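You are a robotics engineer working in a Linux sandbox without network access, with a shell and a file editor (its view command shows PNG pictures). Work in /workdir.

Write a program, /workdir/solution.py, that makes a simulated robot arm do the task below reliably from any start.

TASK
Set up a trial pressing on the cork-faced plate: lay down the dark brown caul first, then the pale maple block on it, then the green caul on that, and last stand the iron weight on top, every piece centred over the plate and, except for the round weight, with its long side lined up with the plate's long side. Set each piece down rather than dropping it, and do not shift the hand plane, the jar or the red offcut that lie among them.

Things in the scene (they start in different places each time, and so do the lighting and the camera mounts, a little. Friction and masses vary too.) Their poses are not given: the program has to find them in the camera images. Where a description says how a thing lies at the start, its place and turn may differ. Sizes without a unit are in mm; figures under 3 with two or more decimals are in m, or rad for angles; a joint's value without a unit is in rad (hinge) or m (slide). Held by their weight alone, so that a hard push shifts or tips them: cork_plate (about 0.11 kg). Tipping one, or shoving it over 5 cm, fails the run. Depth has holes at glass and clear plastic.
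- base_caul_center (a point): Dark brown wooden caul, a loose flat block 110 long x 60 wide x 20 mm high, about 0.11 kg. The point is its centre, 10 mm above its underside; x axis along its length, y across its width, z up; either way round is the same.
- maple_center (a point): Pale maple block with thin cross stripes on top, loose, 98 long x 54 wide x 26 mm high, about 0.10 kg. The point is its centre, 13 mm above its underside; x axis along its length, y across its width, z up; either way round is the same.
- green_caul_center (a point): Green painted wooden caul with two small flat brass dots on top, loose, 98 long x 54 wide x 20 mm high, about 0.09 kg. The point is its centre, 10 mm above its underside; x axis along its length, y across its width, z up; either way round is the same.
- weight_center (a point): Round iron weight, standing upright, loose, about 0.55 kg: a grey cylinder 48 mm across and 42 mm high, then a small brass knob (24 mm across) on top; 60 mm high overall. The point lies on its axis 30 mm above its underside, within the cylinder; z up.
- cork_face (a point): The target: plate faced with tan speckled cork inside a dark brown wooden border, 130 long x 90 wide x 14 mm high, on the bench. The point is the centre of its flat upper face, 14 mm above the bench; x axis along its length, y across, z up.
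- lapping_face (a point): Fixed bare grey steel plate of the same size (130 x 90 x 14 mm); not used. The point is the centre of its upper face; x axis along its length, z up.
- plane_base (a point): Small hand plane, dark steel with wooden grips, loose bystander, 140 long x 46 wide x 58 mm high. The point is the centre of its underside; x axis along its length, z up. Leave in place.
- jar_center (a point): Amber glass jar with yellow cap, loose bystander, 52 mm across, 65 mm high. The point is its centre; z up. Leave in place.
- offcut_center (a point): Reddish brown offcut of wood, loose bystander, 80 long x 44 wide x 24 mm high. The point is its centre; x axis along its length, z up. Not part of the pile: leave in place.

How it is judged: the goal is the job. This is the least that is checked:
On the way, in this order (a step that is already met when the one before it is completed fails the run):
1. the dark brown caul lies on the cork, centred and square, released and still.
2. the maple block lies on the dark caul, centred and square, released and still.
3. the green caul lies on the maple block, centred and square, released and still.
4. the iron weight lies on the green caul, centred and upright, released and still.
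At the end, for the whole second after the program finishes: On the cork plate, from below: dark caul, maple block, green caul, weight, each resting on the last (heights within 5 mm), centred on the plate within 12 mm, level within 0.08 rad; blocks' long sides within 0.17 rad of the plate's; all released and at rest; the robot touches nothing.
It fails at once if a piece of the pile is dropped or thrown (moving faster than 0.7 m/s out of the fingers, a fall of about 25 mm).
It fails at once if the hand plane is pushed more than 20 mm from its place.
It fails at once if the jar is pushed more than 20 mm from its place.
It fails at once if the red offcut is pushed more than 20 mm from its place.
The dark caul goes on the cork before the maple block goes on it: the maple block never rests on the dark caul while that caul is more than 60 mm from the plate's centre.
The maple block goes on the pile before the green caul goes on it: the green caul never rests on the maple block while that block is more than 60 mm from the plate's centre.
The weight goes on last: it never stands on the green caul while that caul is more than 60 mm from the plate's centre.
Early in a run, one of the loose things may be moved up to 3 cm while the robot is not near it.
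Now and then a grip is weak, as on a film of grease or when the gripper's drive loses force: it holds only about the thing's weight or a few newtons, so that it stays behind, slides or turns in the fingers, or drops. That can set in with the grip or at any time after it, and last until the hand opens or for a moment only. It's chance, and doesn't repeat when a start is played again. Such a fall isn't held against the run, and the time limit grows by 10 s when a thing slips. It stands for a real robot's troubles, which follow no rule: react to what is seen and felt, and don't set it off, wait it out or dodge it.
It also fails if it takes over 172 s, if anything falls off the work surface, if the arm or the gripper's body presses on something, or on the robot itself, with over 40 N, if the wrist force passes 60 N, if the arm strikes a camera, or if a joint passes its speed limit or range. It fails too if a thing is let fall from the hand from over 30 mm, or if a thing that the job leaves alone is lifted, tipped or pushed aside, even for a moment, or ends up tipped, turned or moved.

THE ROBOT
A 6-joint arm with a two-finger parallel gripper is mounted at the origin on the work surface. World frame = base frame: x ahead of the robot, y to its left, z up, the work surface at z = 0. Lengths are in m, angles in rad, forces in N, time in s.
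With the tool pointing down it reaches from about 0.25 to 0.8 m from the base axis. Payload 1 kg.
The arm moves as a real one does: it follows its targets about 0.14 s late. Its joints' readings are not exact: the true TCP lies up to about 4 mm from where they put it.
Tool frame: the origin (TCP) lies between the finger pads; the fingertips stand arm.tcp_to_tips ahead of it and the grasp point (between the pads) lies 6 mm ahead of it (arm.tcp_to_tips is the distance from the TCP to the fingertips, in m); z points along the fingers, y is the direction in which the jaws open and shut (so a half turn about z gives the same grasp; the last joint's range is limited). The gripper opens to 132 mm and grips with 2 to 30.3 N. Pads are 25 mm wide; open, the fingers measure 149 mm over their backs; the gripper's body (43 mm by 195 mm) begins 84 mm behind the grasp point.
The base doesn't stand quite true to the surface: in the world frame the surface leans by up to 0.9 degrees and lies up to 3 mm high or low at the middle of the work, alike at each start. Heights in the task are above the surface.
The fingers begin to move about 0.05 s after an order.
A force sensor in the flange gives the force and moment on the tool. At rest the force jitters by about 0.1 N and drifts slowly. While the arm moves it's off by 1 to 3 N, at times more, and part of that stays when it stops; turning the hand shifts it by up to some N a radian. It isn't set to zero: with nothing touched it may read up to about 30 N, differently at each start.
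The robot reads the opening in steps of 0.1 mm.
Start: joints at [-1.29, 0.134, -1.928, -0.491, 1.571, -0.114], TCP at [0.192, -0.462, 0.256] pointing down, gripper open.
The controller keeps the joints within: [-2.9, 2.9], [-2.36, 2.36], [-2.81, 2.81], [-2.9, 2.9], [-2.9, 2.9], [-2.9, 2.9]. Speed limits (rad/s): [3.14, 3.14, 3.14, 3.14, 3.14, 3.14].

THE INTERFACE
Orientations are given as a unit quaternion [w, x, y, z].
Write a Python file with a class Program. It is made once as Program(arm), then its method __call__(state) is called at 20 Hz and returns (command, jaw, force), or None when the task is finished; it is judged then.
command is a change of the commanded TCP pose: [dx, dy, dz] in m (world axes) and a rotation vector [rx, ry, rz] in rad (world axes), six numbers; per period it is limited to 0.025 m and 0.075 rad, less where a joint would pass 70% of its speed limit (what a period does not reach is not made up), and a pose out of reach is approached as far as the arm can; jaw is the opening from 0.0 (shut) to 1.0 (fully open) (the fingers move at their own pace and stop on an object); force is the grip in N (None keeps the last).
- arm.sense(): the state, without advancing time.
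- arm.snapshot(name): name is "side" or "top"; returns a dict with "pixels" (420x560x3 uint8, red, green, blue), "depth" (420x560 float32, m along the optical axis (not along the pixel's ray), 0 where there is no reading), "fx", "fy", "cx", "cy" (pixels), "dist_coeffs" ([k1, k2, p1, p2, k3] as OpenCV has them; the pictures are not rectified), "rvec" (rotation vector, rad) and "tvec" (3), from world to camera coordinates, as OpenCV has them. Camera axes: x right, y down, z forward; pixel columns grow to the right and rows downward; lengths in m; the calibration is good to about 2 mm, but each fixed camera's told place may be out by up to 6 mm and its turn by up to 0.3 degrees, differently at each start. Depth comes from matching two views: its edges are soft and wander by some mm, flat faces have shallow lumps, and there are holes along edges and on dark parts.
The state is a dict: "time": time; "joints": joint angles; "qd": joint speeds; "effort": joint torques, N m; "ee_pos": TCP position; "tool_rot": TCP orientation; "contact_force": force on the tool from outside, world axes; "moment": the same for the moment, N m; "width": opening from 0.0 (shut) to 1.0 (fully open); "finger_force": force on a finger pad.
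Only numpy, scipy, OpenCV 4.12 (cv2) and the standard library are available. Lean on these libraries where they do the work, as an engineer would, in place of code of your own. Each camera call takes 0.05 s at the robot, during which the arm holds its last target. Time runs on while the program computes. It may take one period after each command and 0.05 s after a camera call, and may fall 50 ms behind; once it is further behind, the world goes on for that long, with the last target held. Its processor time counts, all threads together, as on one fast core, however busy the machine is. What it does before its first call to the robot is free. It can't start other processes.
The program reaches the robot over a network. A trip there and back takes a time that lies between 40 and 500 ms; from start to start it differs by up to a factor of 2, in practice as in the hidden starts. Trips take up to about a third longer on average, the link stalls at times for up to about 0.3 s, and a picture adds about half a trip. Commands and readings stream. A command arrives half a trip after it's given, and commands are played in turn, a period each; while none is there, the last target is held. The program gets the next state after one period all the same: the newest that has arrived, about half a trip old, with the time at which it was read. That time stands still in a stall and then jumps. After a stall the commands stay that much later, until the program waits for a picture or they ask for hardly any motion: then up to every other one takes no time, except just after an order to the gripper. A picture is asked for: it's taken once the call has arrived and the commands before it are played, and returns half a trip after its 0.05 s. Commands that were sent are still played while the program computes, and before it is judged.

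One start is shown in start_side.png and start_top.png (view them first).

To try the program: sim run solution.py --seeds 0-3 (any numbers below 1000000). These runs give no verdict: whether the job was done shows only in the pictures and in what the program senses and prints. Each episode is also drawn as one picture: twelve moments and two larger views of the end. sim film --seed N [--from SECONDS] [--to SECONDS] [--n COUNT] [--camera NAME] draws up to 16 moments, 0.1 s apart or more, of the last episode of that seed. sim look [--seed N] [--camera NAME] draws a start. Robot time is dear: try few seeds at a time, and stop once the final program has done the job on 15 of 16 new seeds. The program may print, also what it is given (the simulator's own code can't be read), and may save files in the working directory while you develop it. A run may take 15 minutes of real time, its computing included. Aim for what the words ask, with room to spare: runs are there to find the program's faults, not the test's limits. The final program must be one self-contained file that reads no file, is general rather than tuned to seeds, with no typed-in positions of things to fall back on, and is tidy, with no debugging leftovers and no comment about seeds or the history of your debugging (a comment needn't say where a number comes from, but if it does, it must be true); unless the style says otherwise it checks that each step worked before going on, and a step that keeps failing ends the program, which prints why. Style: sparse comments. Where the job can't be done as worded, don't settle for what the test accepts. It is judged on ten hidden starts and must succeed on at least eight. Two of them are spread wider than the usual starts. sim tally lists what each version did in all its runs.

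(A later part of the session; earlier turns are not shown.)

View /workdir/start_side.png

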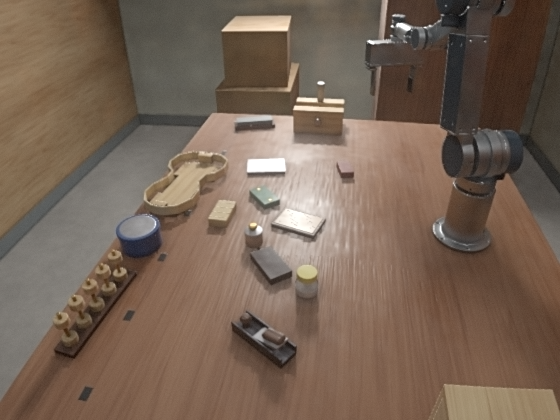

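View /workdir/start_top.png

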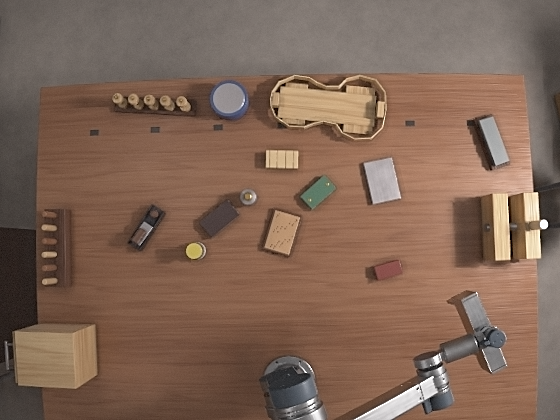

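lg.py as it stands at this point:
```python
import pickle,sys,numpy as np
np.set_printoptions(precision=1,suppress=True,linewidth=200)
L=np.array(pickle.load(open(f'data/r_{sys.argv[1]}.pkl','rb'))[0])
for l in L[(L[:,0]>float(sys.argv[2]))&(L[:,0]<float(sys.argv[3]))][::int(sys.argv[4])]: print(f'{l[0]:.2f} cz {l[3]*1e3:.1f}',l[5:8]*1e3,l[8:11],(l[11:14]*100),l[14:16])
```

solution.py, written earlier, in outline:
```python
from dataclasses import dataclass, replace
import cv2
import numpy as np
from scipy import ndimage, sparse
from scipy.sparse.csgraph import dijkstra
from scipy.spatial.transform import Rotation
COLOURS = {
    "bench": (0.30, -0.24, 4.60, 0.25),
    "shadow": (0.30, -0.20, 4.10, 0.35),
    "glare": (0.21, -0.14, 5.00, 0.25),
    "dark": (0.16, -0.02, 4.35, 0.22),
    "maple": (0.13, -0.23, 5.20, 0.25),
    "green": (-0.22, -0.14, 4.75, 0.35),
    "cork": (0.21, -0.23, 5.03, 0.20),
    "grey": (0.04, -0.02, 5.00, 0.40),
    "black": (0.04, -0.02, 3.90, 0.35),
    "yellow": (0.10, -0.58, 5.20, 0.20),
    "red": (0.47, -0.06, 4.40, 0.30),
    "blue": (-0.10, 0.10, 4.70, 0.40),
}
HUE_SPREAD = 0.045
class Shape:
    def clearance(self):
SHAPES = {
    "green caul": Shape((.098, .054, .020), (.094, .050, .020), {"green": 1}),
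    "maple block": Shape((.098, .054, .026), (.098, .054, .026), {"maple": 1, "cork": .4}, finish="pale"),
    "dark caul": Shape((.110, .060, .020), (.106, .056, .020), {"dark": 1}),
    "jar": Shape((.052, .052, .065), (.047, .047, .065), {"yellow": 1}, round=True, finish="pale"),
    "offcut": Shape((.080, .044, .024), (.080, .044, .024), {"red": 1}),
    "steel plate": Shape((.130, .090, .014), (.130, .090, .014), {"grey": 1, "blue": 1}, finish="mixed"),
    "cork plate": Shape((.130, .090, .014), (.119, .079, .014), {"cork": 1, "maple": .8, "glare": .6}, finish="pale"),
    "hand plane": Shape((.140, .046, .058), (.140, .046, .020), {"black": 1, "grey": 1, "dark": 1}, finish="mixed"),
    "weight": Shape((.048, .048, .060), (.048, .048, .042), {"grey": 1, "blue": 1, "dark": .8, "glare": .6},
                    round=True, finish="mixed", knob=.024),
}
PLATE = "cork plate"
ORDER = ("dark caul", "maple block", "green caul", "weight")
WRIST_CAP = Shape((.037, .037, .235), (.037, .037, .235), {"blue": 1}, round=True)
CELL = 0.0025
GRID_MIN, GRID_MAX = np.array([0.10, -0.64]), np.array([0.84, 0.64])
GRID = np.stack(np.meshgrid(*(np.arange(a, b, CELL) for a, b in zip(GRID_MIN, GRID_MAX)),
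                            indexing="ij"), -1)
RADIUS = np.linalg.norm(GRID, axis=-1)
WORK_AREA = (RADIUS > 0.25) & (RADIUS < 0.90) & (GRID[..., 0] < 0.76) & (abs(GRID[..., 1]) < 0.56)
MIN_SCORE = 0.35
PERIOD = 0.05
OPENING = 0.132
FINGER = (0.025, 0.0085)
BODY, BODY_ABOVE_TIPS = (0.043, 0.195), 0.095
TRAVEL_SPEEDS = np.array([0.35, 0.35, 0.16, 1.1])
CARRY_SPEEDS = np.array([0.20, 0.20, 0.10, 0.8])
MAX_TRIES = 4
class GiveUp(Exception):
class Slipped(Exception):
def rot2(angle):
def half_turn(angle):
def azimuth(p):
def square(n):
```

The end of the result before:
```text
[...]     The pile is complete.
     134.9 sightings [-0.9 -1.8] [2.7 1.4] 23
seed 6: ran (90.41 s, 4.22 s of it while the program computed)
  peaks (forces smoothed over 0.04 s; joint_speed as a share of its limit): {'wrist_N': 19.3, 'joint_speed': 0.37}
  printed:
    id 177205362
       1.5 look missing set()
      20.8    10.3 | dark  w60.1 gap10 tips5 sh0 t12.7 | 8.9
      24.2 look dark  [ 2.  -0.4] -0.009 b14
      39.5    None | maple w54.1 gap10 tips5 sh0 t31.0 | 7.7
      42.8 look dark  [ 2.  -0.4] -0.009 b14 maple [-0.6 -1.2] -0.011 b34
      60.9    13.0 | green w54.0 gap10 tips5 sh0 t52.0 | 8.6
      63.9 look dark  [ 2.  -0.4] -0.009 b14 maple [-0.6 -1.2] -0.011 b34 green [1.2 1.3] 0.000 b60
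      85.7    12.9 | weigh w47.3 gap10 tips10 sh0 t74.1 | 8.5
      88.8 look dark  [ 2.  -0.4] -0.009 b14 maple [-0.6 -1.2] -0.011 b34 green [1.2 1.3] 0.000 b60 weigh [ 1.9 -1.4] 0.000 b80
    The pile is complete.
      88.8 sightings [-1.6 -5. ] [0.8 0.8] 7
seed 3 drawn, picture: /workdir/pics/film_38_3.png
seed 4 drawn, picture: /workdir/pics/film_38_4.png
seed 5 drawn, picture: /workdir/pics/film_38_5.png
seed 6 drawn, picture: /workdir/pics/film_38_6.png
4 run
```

```bash
cd /workdir; echo s4 weight; python3 lg.py 170289112 71.9 76.5 2;  python3 lg.py 170289112 76.5 86 10; echo s4 maple; python3 lg.py 170289112 42.5 45 2; echo s5 green;  python3 lg.py 209728710 57.5 59.2 2; echo s5 weight; python3 lg.py 209728710 93.7 97.5 2; python3 lg.py 209728710 97.5 111 10
cat > t8.py <<'E'
import pickle,sys
from solution import *
T=[]
for i in sys.argv[1:]:
  log,shots,side,_=pickle.load(open(f'data/r_{i}.pkl','rb'));r=[]
  for st,s in shots[1:15]:
    v=View([{**s,'depth':s['depth'].astype(np.float32)}],.3);p=st['ee_pos'];e=v.evidence(WRIST_CAP)
    t=v.search_near(e,Thing(WRIST_CAP,p[:2],base=p[2]),.03);g=p[:2]-square(70)*.0006
    c=[np.median(v.sample(c,t.xy+square(3)*.003,t.top)) for c in v.channels]
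    print(np.round([v.score(e,t),c[1]/2,c[2]/2,c[0]],2),end=' ')
    r.append(cv2.remap(s['pixels'][...,::-1].copy(),v.project(g,t.top),None,cv2.INTER_CUBIC))
  T.append(np.hstack(r));print()
cv2.imwrite('m.png',np.vstack(T))
E
python3 t8.py 177205362 209728710 205169580
```

View /workdir/m.png

View /workdir/pics/film_38_5.png

```text
s4 weight
71.92 cz 25.4 [587.7 -98.8  24.6] [-14.4  -2.6  -3.9] [-2.7 37.2 -2.7] [47.4 19.4]
72.02 cz 25.4 [587.7 -98.8  24.6] [-14.3  -2.4  -3.8] [-4.3 37.3 -4.3] [47.4 19.4]
72.61 cz 27.6 [587.7 -98.8  24.6] [-14.5  -2.6  -4. ] [-4.7 37.3 -2.1] [47.4 19.4]
72.71 cz 32.6 [587.7 -98.8  24.6] [-14.3  -2.   -3.6] [-3.5 39.9 -3.8] [47.4 19.4]
72.81 cz 40.4 [587.7 -98.8  24.6] [-14.6  -2.2  -3.7] [-3.6 38.8 -2.1] [47.4 19.4]
72.92 cz 50.0 [587.3 -98.7  24.6] [-12.9  -3.6  -5.3] [-9.6 30.4 -1.9] [47.4 19.4]
73.02 cz 57.0 [586.9 -98.6  28.6] [-12.6  -3.6  -6.9] [-4.2 36.3 -2.5] [47.1 19.4]
73.11 cz 60.8 [587.8 -98.9  37.2] [-13.7  -1.8  -6.9] [ 4.6 33.8 -4.1] [46.9 19.4]
73.22 cz 61.6 [589.  -99.2  48.8] [-12.7  -2.3  -6.9] [ 3.8 31.9 -2.2] [46.7 19.4]
73.32 cz 62.0 [ 586.4 -100.8   56.7] [-15.9   3.6  10.6] [101.5  62.3  -3. ] [40.7 18.3]
73.42 cz 63.5 [ 579.4 -108.2   60.6] [-12.5  -1.6  -9.4] [ 2.6 26.2 -3.3] [22.5 29.4]
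73.51 cz 64.9 [ 569.3 -119.4   59.7] [-13.4  -2.8  -8.1] [-3.8 28.4 -3.5] [22.5 29.8]
73.61 cz 66.3 [ 562.8 -129.3   59.8] [-13.4  -3.1  -9.4] [-13.6  39.   -3.7] [22.5 29.5]
73.71 cz 66.3 [ 561.4 -131.9   60.8] [-14.4  -2.4  -9.6] [-7.8 41.9 -4. ] [22.5 29.4]
73.81 cz 66.3 [ 562.1 -132.2   62.9] [-13.7  -3.   -8.9] [-6.4 39.  -3.3] [22.5 29.4]
73.92 cz 66.3 [ 562.4 -132.3   64.8] [-14.4  -2.2  -9.7] [-4.  39.3 -3.8] [22.5 29.4]
74.01 cz 65.2 [ 562.3 -132.2   65.2] [-14.2  -2.6 -10.6] [-5.4 38.6 -3.8] [22.5 29.4]
74.12 cz 65.2 [ 562.2 -132.2   65.2] [-13.8  -2.5 -10.5] [-4.3 35.2 -4.3] [22.5 29.4]
74.22 cz 65.2 [ 562.1 -132.2   65.2] [-14.   -2.3 -10.5] [-5.2 37.4 -2.9] [22.5 29.4]
74.31 cz 65.2 [ 562.2 -132.2   65.3] [-13.8  -2.1 -10.4] [-4.1 37.7 -3.2] [22.5 29.4]
74.42 cz 65.2 [ 562.2 -132.2   65.3] [-14.4  -2.5 -10.2] [-5.  39.3 -3.2] [22.5 29.4]
74.51 cz 65.2 [ 562.2 -132.1   65.4] [-14.2  -2.5  -9.9] [-2.5 36.8 -5.2] [22.5 29.4]
74.61 cz 65.2 [ 562.2 -132.1   65.4] [-14.   -2.6 -10.3] [-4.9 35.9 -5.3] [22.5 29.4]
74.71 cz 65.2 [ 562.2 -132.1   65.4] [-13.2  -2.6 -10. ] [-5.3 36.6 -3.7] [22.5 29.4]
74.80 cz 67.4 [ 562.2 -132.1   65.4] [-13.6  -2.7 -10.1] [-5.8 38.1 -3.6] [22.5 29.4]
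74.80 cz 72.4 [ 562.2 -132.1   65.4] [-13.6  -2.7 -10.1] [-5.8 38.1 -3.6] [22.5 29.4]
74.80 cz 80.2 [ 562.2 -132.1   65.4] [-13.6  -2.7 -10.1] [-5.8 38.1 -3.6] [22.5 29.4]
75.12 cz 90.2 [ 562.3 -132.    65.4] [-13.7  -2.1 -10.3] [-3.7 36.7 -2.3] [22.5 29.4]
75.21 cz 100.2 [ 562.3 -132.    65.6] [-14.   -2.4 -10.4] [-5.7 37.9 -3.3] [22.5 29.4]
75.32 cz 110.2 [ 562.7 -132.2   68. ] [-13.1  -3.3 -10.5] [-7.1 31.7 -2.8] [22.5 29.4]
75.41 cz 120.2 [ 562.1 -132.    71.7] [-14.7  -3.1 -10.5] [-3.9 38.9 -4.5] [22.5 29.4]
75.52 cz 130.2 [ 561.3 -131.7   79.1] [-12.6  -1.5 -10.1] [-4.9 33.5 -3.3] [22.5 29.4]
75.62 cz 140.2 [ 560.3 -131.4   87.8] [-14.2  -2.1 -10. ] [-4.2 40.6 -3.5] [22.5 29.4]
75.72 cz 148.1 [ 560.7 -131.5   98. ] [-14.2  -2.9 -10.8] [-5.  38.2 -3.1] [22.5 29.4]
75.82 cz 153.2 [ 561.7 -131.8  108.8] [-13.6  -2.5 -10.3] [-3.6 36.5 -4.3] [22.5 29.4]
75.92 cz 155.4 [ 562.  -131.9  118.9] [-14.2  -3.3  -9.6] [-7.6 37.  -4. ] [22.5 29.4]
76.00 cz 155.4 [ 562.1 -132.   127.2] [-14.9  -2.1 -10.2] [-3.2 38.3 -4.4] [22.5 29.4]
76.11 cz 155.4 [ 562.4 -132.1  137.9] [-13.7  -2.9 -10.3] [-8.7 41.1 -1.6] [22.5 29.4]
76.21 cz 155.4 [ 564.6 -130.1  146.4] [-14.2  -2.9  -9.9] [-13.5  43.4  -4.3] [22.5 29.4]
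76.32 cz 155.4 [ 570.4 -122.6  152.6] [-13.8  -3.3 -11. ] [-11.   39.   -4.7] [22.5 29.4]
76.42 cz 155.4 [ 577.7 -113.3  157.8] [-14.   -3.3  -8.4] [-5.6 36.8 -3.1] [22.5 29.4]
76.51 cz 155.4 [ 583.5 -105.4  159. ] [-13.8  -3.   -9.5] [-1.4 31.1 -2.5] [22.5 29.4]
77.00 cz 154.5 [587.1 -99.2 155.8] [-14.8  -2.3 -10.3] [-4.1 39.7 -4.4] [22.5 29.4]
77.51 cz 148.5 [588.1 -99.6 153.3] [-14.1  -2.9  -9.1] [-5.6 37.5 -4. ] [22.5 29.4]
78.01 cz 142.5 [587.3 -99.2 146.5] [-13.6  -3.1  -9.6] [-8.7 38.7 -2.5] [22.5 29.4]
78.52 cz 136.5 [587.2 -99.  140.2] [-13.9  -2.   -9.5] [-6.1 37.9 -2.5] [22.5 29.4]
79.02 cz 130.5 [587.1 -99.  134.2] [-13.4  -2.4  -9.5] [-4.6 35.8 -2.7] [22.5 29.4]
79.51 cz 124.5 [587.2 -99.1 128.3] [-13.5  -2.4  -9.1] [-5.8 34.7 -2.4] [22.5 29.4]
80.01 cz 118.5 [587.2 -99.  122.3] [-13.2  -2.1  -9.1] [-3.4 34.9 -3.6] [22.5 29.4]
80.52 cz 112.5 [587.2 -99.1 116.2] [-14.5  -3.3  -9.1] [-8.2 41.3 -3.4] [22.5 29.4]
81.01 cz 106.5 [587.1 -99.  110.3] [-14.9  -2.6  -9.4] [-5.6 40.9 -3.6] [22.5 29.4]
81.52 cz 100.5 [587.2 -99.1 104.2] [-13.   -2.4  -9.3] [-3.1 35.4 -3.4] [22.5 29.4]
82.02 cz 94.5 [587.2 -99.   98.2] [-13.5  -1.9  -9.6] [-4.9 37.9 -4.1] [22.5 29.4]
82.52 cz 88.5 [587.2 -99.1  92.2] [-13.1  -2.4  -9.3] [-4.3 36.2 -3.2] [22.5 29.4]
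83.01 cz 82.5 [587.2 -99.1  86.3] [-13.8  -2.  -10.1] [-4.2 35.9 -5.1] [22.5 29.4]
83.51 cz 76.5 [587.2 -99.   80.3] [-12.8  -2.8  -9. ] [-5.7 35.1 -3.5] [22.5 29.4]
84.01 cz 70.5 [587.1 -99.4  74.3] [-14.4  -2.3  -9.5] [-5.4 38.5 -2.3] [22.5 29.4]
84.52 cz 64.5 [587.1 -99.4  68.2] [-13.7  -2.5 -10.1] [-6.3 36.5 -3.2] [22.5 29.4]
85.02 cz 58.5 [587.1 -99.4  62.2] [-14.   -2.2  -9.2] [-3.  37.4 -4.5] [22.5 29.4]
85.51 cz 60.0 [588.9 -99.9  59.6] [-16.9  -2.6   6.7] [ 9.1 94.2 -3.3] [22.5 32.7]
s4 maple
42.54 cz 54.6 [ 393.2 -167.4   56. ] [-11.9  -2.2  -5.4] [-4.1 32.9 -7.6] [54.1 13. ]
42.64 cz 54.2 [ 393.3 -167.4   55.6] [-12.5  -3.4  -4.7] [-7.2 35.6 -6.2] [54.1 13. ]
42.74 cz 53.8 [ 393.3 -167.4   55.2] [-12.1  -2.7  -5.2] [-4.8 34.  -7.5] [54.1 13. ]
42.83 cz 53.4 [ 393.3 -167.4   54.8] [-11.6  -2.6  -5.4] [-4.3 33.8 -7.3] [54.1 13. ]
42.94 cz 53.0 [ 393.3 -167.4   54.4] [-12.   -2.8  -5.5] [-5.  33.5 -6.1] [54.1 13. ]
43.03 cz 52.6 [ 393.3 -167.4   54.1] [-12.   -2.6  -5.8] [-4.2 32.2 -7. ] [54.1 13. ]
43.13 cz 52.2 [ 393.3 -167.4   53.7] [-11.7  -2.7  -6.1] [-4.9 31.3 -7. ] [54.1 13. ]
43.23 cz 51.8 [ 393.1 -167.3   53.2] [-13.2  -2.2  -4.6] [ 1.4 42.  -6.8] [54.1 13. ]
43.34 cz 51.4 [ 393.3 -167.4   53. ] [-13.   -1.9  -3.6] [ 9.4 38.5 -6.6] [54.1 13. ]
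43.44 cz 51.0 [ 393.3 -167.4   52.6] [-12.9  -2.3  -3.1] [ 4.2 35.4 -9.2] [54.1 13. ]
43.53 cz 50.6 [ 393.2 -167.4   52.2] [-12.4  -2.6  -2.6] [-7.3 30.5 -7.1] [54.1 13. ]
43.64 cz 50.2 [ 393.2 -167.4   51.7] [-12.5  -2.9  -2.5] [-12.6  32.5  -6.8] [54.1 13. ]
43.73 cz 49.8 [ 393.2 -167.4   51.3] [-12.3  -2.5  -2.7] [-11.7  30.9  -8.4] [54.1 13. ]
43.84 cz 49.4 [ 393.1 -167.3   50.8] [-12.2  -3.5  -2.9] [-16.8  28.8  -7.8] [54.1 13. ]
43.93 cz 49.0 [ 393.1 -167.3   50.4] [-12.1  -3.2  -3.1] [-15.2  29.2  -8. ] [54.1 13. ]
44.03 cz 48.6 [ 393.1 -167.3   50. ] [-12.3  -3.   -3.1] [-15.  30.  -7.] [54.1 13. ]
44.13 cz 48.2 [ 393.1 -167.3   49.6] [-12.9  -2.3  -1.2] [-3.4 47.  -8.4] [54.1 14.3]
44.24 cz 47.8 [ 393.4 -167.5   49.5] [-13.1  -1.5   0.8] [-2.5 47.1 -7.6] [54.1 15.4]
44.33 cz 49.8 [ 393.6 -167.6   49.4] [-14.4  -1.1   4. ] [17.2 57.2 -6.9] [54.1 16.4]
44.44 cz 49.8 [ 393.8 -167.7   49.4] [-14.6   0.8   7.3] [56.3 66.8 -8.2] [54.1 17.6]
44.53 cz 49.8 [ 393.9 -167.8   49.4] [-12.7  -2.6   6. ] [ 1.6 37.8 -8.7] [54.1 18.6]
44.63 cz 49.8 [ 393.9 -167.8   49.4] [-12.8  -2.3   6. ] [ 1.3 38.5 -9.4] [54.1 18.6]
44.73 cz 49.8 [ 393.4 -167.5   48.9] [-12.9  -1.2  -0.1] [10.2 30.8 -8.1] [59.2  2. ]
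44.84 cz 49.8 [ 393.3 -167.4   48.8] [-13.   -0.5   2. ] [ 8.5 35.7 -7.8] [65.3  2.8]
44.93 cz 50.9 [ 393.3 -167.4   48.8] [-13.1  -0.9   2.1] [ 8.4 36.5 -7.1] [65.8  2.8]
s5 green
57.52 cz 19.1 [ 605.3 -323.2   18.4] [  4.3 -16.7  -2.7] [-110.8  -22.   -58.9] [54.1  3.6]
57.62 cz 19.1 [ 605.3 -323.3   18.4] [  4.5 -16.6  -2.5] [-111.4  -22.6  -59.1] [54.1  3.5]
58.20 cz 19.8 [ 605.3 -323.3   18.4] [  4.3 -16.7  -2.5] [-109.1  -23.1  -59.2] [54.1  3.5]
58.30 cz 23.3 [ 605.3 -323.3   18.4] [  4.3 -17.   -2.7] [-109.5  -23.1  -59.7] [54.1  3.5]
58.40 cz 29.8 [ 605.3 -323.2   18.4] [  4.  -16.4  -2.5] [-112.2  -21.7  -58.1] [54.1  3.5]
58.50 cz 39.1 [ 605.3 -323.2   18.4] [  4.3 -16.6  -2.5] [-111.9  -22.4  -60.1] [54.1  3.5]
58.60 cz 49.1 [ 605.  -323.    18.2] [  3.8 -17.4  -3.5] [-115.2  -24.   -61. ] [54.1  3.5]
58.69 cz 59.1 [ 604.7 -322.8   21.5] [  3.6 -16.5  -4.8] [-117.2   -7.7  -57.2] [54.1  3.5]
58.81 cz 69.1 [ 605.8 -323.6   33. ] [  3.  -16.5  -3.6] [-114.5   -9.2  -56. ] [53.7  3.3]
58.90 cz 70.5 [ 606.6 -324.1   43.7] [  4.8 -17.   -3.1] [-114.3  -16.9  -59. ] [13.6  0. ]
59.00 cz 71.9 [ 606.3 -323.9   53.9] [  3.7 -17.8  -2.7] [-112.9  -17.5  -61.7] [1.6 0. ]
59.10 cz 73.3 [ 606.  -323.7   63.2] [  4.2 -16.9  -3.3] [-117.2  -13.6  -58.8] [0.5 0. ]
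59.13 cz 74.1 [ 606.  -323.7   65.8] [  4.4 -17.2  -2.5] [-114.2  -16.2  -58.6] [0.5 0. ]
s5 weight
94.25 cz 27.3 [556.4  87.6  25.8] [  1.7 -19.1  -3.2] [-117.2  -14.9   51.4] [47.1 22. ]
94.35 cz 30.9 [556.4  87.6  25.8] [  1.4 -19.3  -2.8] [-117.7  -16.2   52.6] [47.1 22. ]
94.45 cz 37.3 [556.4  87.6  25.8] [  1.6 -19.2  -3. ] [-117.2  -16.5   52.4] [47.1 22. ]
94.55 cz 46.6 [556.4  87.6  25.8] [  1.6 -19.3  -2.5] [-116.9  -17.    51.8] [47.1 22. ]
94.65 cz 55.0 [555.9  87.6  25.8] [  2.6 -18.8  -5.2] [-117.4  -33.9   48.1] [47.1 22. ]
94.76 cz 60.7 [555.4  87.6  30.2] [  1.  -20.3  -8.5] [-130.4  -16.9   53.8] [47.1 22. ]
94.85 cz 63.4 [556.5  87.6  39. ] [  1.2 -20.   -7.7] [-125.8  -17.7   51.9] [46.9 22. ]
94.95 cz 63.8 [557.6  87.8  49.9] [  0.9 -19.4  -8.2] [-134.9  -17.4   52.9] [46.6 22. ]
95.04 cz 64.0 [556.1  89.1  57.6] [ -0.8 -21.    7.1] [-125.4   13.2   55. ] [42.2  7.9]
95.15 cz 65.4 [549.9  93.3  62.8] [  4.  -20.4  -5.6] [-136.5  -46.8   53.4] [22.5 22. ]
95.25 cz 66.8 [538.1 100.3  62.2] [  2.1 -22.3  -4.7] [-157.3  -37.8   59.7] [22.5 22. ]
95.35 cz 68.2 [525.5 110.3  62.3] [  1.3 -19.5  -5. ] [-137.6  -29.    61.1] [22.5 22. ]
95.45 cz 69.0 [517.2 116.8  62.5] [  1.6 -19.8  -8.1] [-126.6  -14.2   60.6] [22.5 22. ]
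95.54 cz 69.0 [516.2 118.1  63.9] [  0.9 -20.1  -7.7] [-131.8  -15.4   59.5] [22.5 22. ]
95.66 cz 69.0 [517.1 118.2  66.3] [  1.1 -20.4  -8.5] [-134.9  -19.1   62.3] [22.5 22. ]
95.75 cz 69.0 [517.5 118.3  67.8] [  1.6 -20.5  -8.4] [-136.9  -24.3   62. ] [22.5 22. ]
95.85 cz 68.2 [517.4 118.3  68.2] [  1.9 -20.4  -8. ] [-133.1  -30.4   59.7] [22.5 22. ]
95.94 cz 68.2 [517.3 118.3  68.2] [  2.3 -19.9  -7.7] [-130.   -32.2   58.7] [22.5 22. ]
96.06 cz 68.2 [517.2 118.3  68.2] [  2.5 -19.8  -7.9] [-129.   -32.7   58.1] [22.5 22. ]
96.15 cz 68.2 [517.2 118.3  68.2] [  2.5 -20.3  -7.5] [-130.   -32.5   61.2] [22.5 22. ]
96.25 cz 68.2 [517.1 118.2  68.2] [  2.1 -19.9  -7.2] [-131.3  -34.2   60.5] [22.5 22. ]
96.35 cz 68.2 [517.1 118.2  68.2] [  2.6 -20.1  -6.9] [-132.9  -33.7   58.7] [22.5 22. ]
96.46 cz 68.2 [517.  118.2  68.2] [  2.9 -20.   -6.9] [-132.8  -34.8   61.8] [22.5 22. ]
96.55 cz 68.2 [517.  118.2  68.2] [  2.3 -19.9  -6.8] [-132.3  -36.8   61.6] [22.5 22. ]
96.65 cz 70.4 [517.  118.2  68.2] [  2.  -20.2  -6.7] [-131.7  -37.2   61.1] [22.5 22. ]
96.76 cz 75.4 [517.  118.2  68.2] [  2.3 -20.3  -6.9] [-132.8  -37.7   58.6] [22.5 22. ]
96.86 cz 83.2 [517.  118.2  68.2] [  2.6 -20.4  -6.5] [-133.7  -39.7   60.2] [22.5 22. ]
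96.95 cz 93.2 [516.6 118.2  68.4] [  1.9 -19.8  -7.8] [-134.1  -25.3   58.9] [22.5 22. ]
97.06 cz 103.2 [516.5 118.1  71.3] [  2.5 -20.7  -5.1] [-142.5  -28.4   59.3] [21.7 21.9]
97.16 cz 113.2 [517.3 118.4  78.5] [  2.  -18.8  -3.1] [-122.7  -23.9   57. ] [3.6 0. ]
97.25 cz 123.2 [515.8 118.2  84.3] [  0.6 -20.1  -3. ] [-132.   -18.4   62.9] [0.5 0. ]
97.35 cz 133.2 [514.9 118.1  92.9] [  0.7 -19.8  -3.1] [-128.5  -20.5   60.2] [0.5 0. ]
97.45 cz 143.0 [515.9 118.2 103.6] [  2.3 -19.9  -3.3] [-132.8  -21.4   62.5] [0.5 0. ]
97.51 cz 147.1 [516.4 118.2 109.8] [  2.2 -19.8  -4.3] [-132.9  -25.7   61.2] [0.5 0. ]
98.00 cz 156.6 [527.2 111.4 153.7] [  0.9 -19.3  -3.3] [-126.   -14.    60.8] [0.5 0. ]
98.50 cz 156.4 [554.7  87.8 156.4] [  1.2 -19.3  -3.6] [-129.5  -19.5   58. ] [0.5 0. ]
99.00 cz 151.6 [555.5  87.8 156.5] [  0.8 -19.8  -2.8] [-130.2  -16.9   61.7] [0.5 0. ]
99.51 cz 145.6 [555.4  87.8 150.5] [  1.7 -20.1  -3.1] [-132.3  -20.5   60.5] [0.5 0. ]
100.00 cz 139.6 [555.2  87.5 144.4] [  1.8 -20.4  -2.6] [-129.8  -20.2   60.9] [0.5 0. ]
100.51 cz 133.6 [555.2  87.5 138.2] [  1.3 -19.8  -2. ] [-124.6  -15.5   59.6] [0.5 0. ]
101.00 cz 127.6 [555.2  87.5 132.3] [  1.4 -20.9  -3.1] [-134.2  -17.6   62.7] [0.5 0. ]
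101.51 cz 123.4 [555.2  87.5 126.2] [  1.6 -20.5  -3.4] [-133.7  -20.7   60.9] [0.5 0. ]
102.00 cz 117.4 [555.2  87.5 122. ] [  1.1 -20.1  -3.1] [-132.3  -17.1   61. ] [0.5 0. ]
102.50 cz 111.4 [555.2  87.5 116. ] [  1.9 -19.5  -3.5] [-125.5  -24.6   57.7] [0.5 0. ]
103.01 cz 105.4 [555.2  87.5 109.9] [  1.3 -20.1  -3.2] [-132.2  -18.8   60.9] [0.5 0. ]
103.50 cz 99.4 [555.2  87.5 104. ] [  1.  -19.8  -3.5] [-131.2  -21.7   59.8] [0.5 0. ]
104.00 cz 93.4 [555.2  87.5  98. ] [  1.2 -20.9  -3.4] [-135.2  -15.2   64.8] [0.5 0. ]
104.50 cz 87.4 [555.2  87.5  92. ] [  1.6 -19.6  -3.5] [-131.2  -21.5   60.1] [0.5 0. ]
104.99 cz 81.4 [555.2  87.5  86.1] [  1.5 -19.5  -2.7] [-129.7  -16.8   60.5] [0.5 0. ]
105.51 cz 75.4 [555.1  87.9  79.9] [  1.3 -20.5  -3.5] [-134.7  -19.2   64.9] [0.5 0. ]
106.00 cz 69.4 [555.1  87.9  74. ] [  1.4 -19.9  -2.9] [-132.1  -18.8   61.2] [0.5 0. ]
106.51 cz 63.4 [555.1  87.9  67.9] [  1.6 -19.7  -3.5] [-127.1  -22.7   58.7] [0.5 0. ]
107.00 cz 57.4 [555.1  87.9  62. ] [  1.9 -20.4  -2.8] [-131.8  -19.2   61.2] [0.5 0. ]
107.49 cz 51.4 [555.1  87.9  56.1] [  1.7 -19.8  -3.3] [-128.6  -19.5   59.5] [0.5 0. ]
108.00 cz 45.4 [555.1  87.9  50. ] [  1.  -20.4  -3.3] [-134.1  -21.7   60.5] [0.5 0. ]
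108.50 cz 39.4 [555.   87.9  43.9] [  1.2 -20.3  -3. ] [-131.9  -18.8   61.1] [0.5 0. ]
109.00 cz 33.4 [554.7  87.9  37.8] [  0.9 -20.3  -2.8] [-131.4  -17.7   64.3] [0.5 0. ]
109.50 cz 27.4 [554.2  87.9  31.5] [  0.7 -20.3  -3. ] [-131.9  -15.1   61.4] [0.5 0. ]
110.00 cz 26.6 [554.9  87.9  26.6] [  1.9 -20.4  -3.2] [-132.4  -20.3   59.6] [0.5 0. ]
110.50 cz 26.6 [555.1  87.9  26.7] [  1.2 -20.3  -3. ] [-129.5  -16.6   62.3] [5.8 0. ]
[ 0.67 -0.05  0.07  4.46] [ 0.29 -0.02  0.05  4.61] [ 0.29 -0.02  0.05  4.6 ] [ 0.26 -0.02  0.05  4.7 ] [ 0.45 -0.02  0.06  4.52] [ 0.45 -0.02  0.06  4.52] [ 0.32 -0.02  0.05  4.59] [ 0.24 -0.01  0.05  4.58] [ 0.29 -0.02  0.05  4.7 ] [ 0.45 -0.02  0.06  4.52] [ 0.46 -0.02  0.06  4.52] [ 0.29 -0.02  0.05  4.65] [ 0.32 -0.02  0.05  4.66] [ 0.27 -0.02  0.05  4.7 ] 
[ 0.75 -0.07  0.08  4.97] [ 0.77 -0.09  0.08  4.72] [ 0.73 -0.08  0.08  4.72] [ 0.74 -0.09  0.08  4.52] [ 0.7  -0.09  0.08  4.64] [ 0.69 -0.08  0.09  4.64] [ 0.73 -0.09  0.08  4.61] [ 0.74 -0.09  0.08  4.62] [ 0.74 -0.09  0.08  4.53] [ 0.68 -0.08  0.08  4.64] [ 0.68 -0.09  0.09  4.63] [ 0.76 -0.08  0.08  4.77] [ 0.74 -0.09  0.08  4.78] [ 0.76 -0.08  0.08  4.79] 
[ 0.76 -0.07  0.07  4.77] [ 0.74 -0.08  0.08  4.63] [ 0.73 -0.08  0.08  4.63] [ 0.76 -0.07  0.08  4.73] [ 0.77 -0.08  0.08  4.66] [ 0.76 -0.08  0.08  4.66] [ 0.76 -0.07  0.07  4.86] [ 0.74 -0.07  0.07  4.87] [ 0.77 -0.07  0.08  4.73] [ 0.75 -0.08  0.08  4.66] [ 0.75 -0.07  0.08  4.66] [ 0.7  -0.08  0.08  4.56] [ 0.71 -0.08  0.08  4.57] [ 0.73 -0.07  0.08  4.72]
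```

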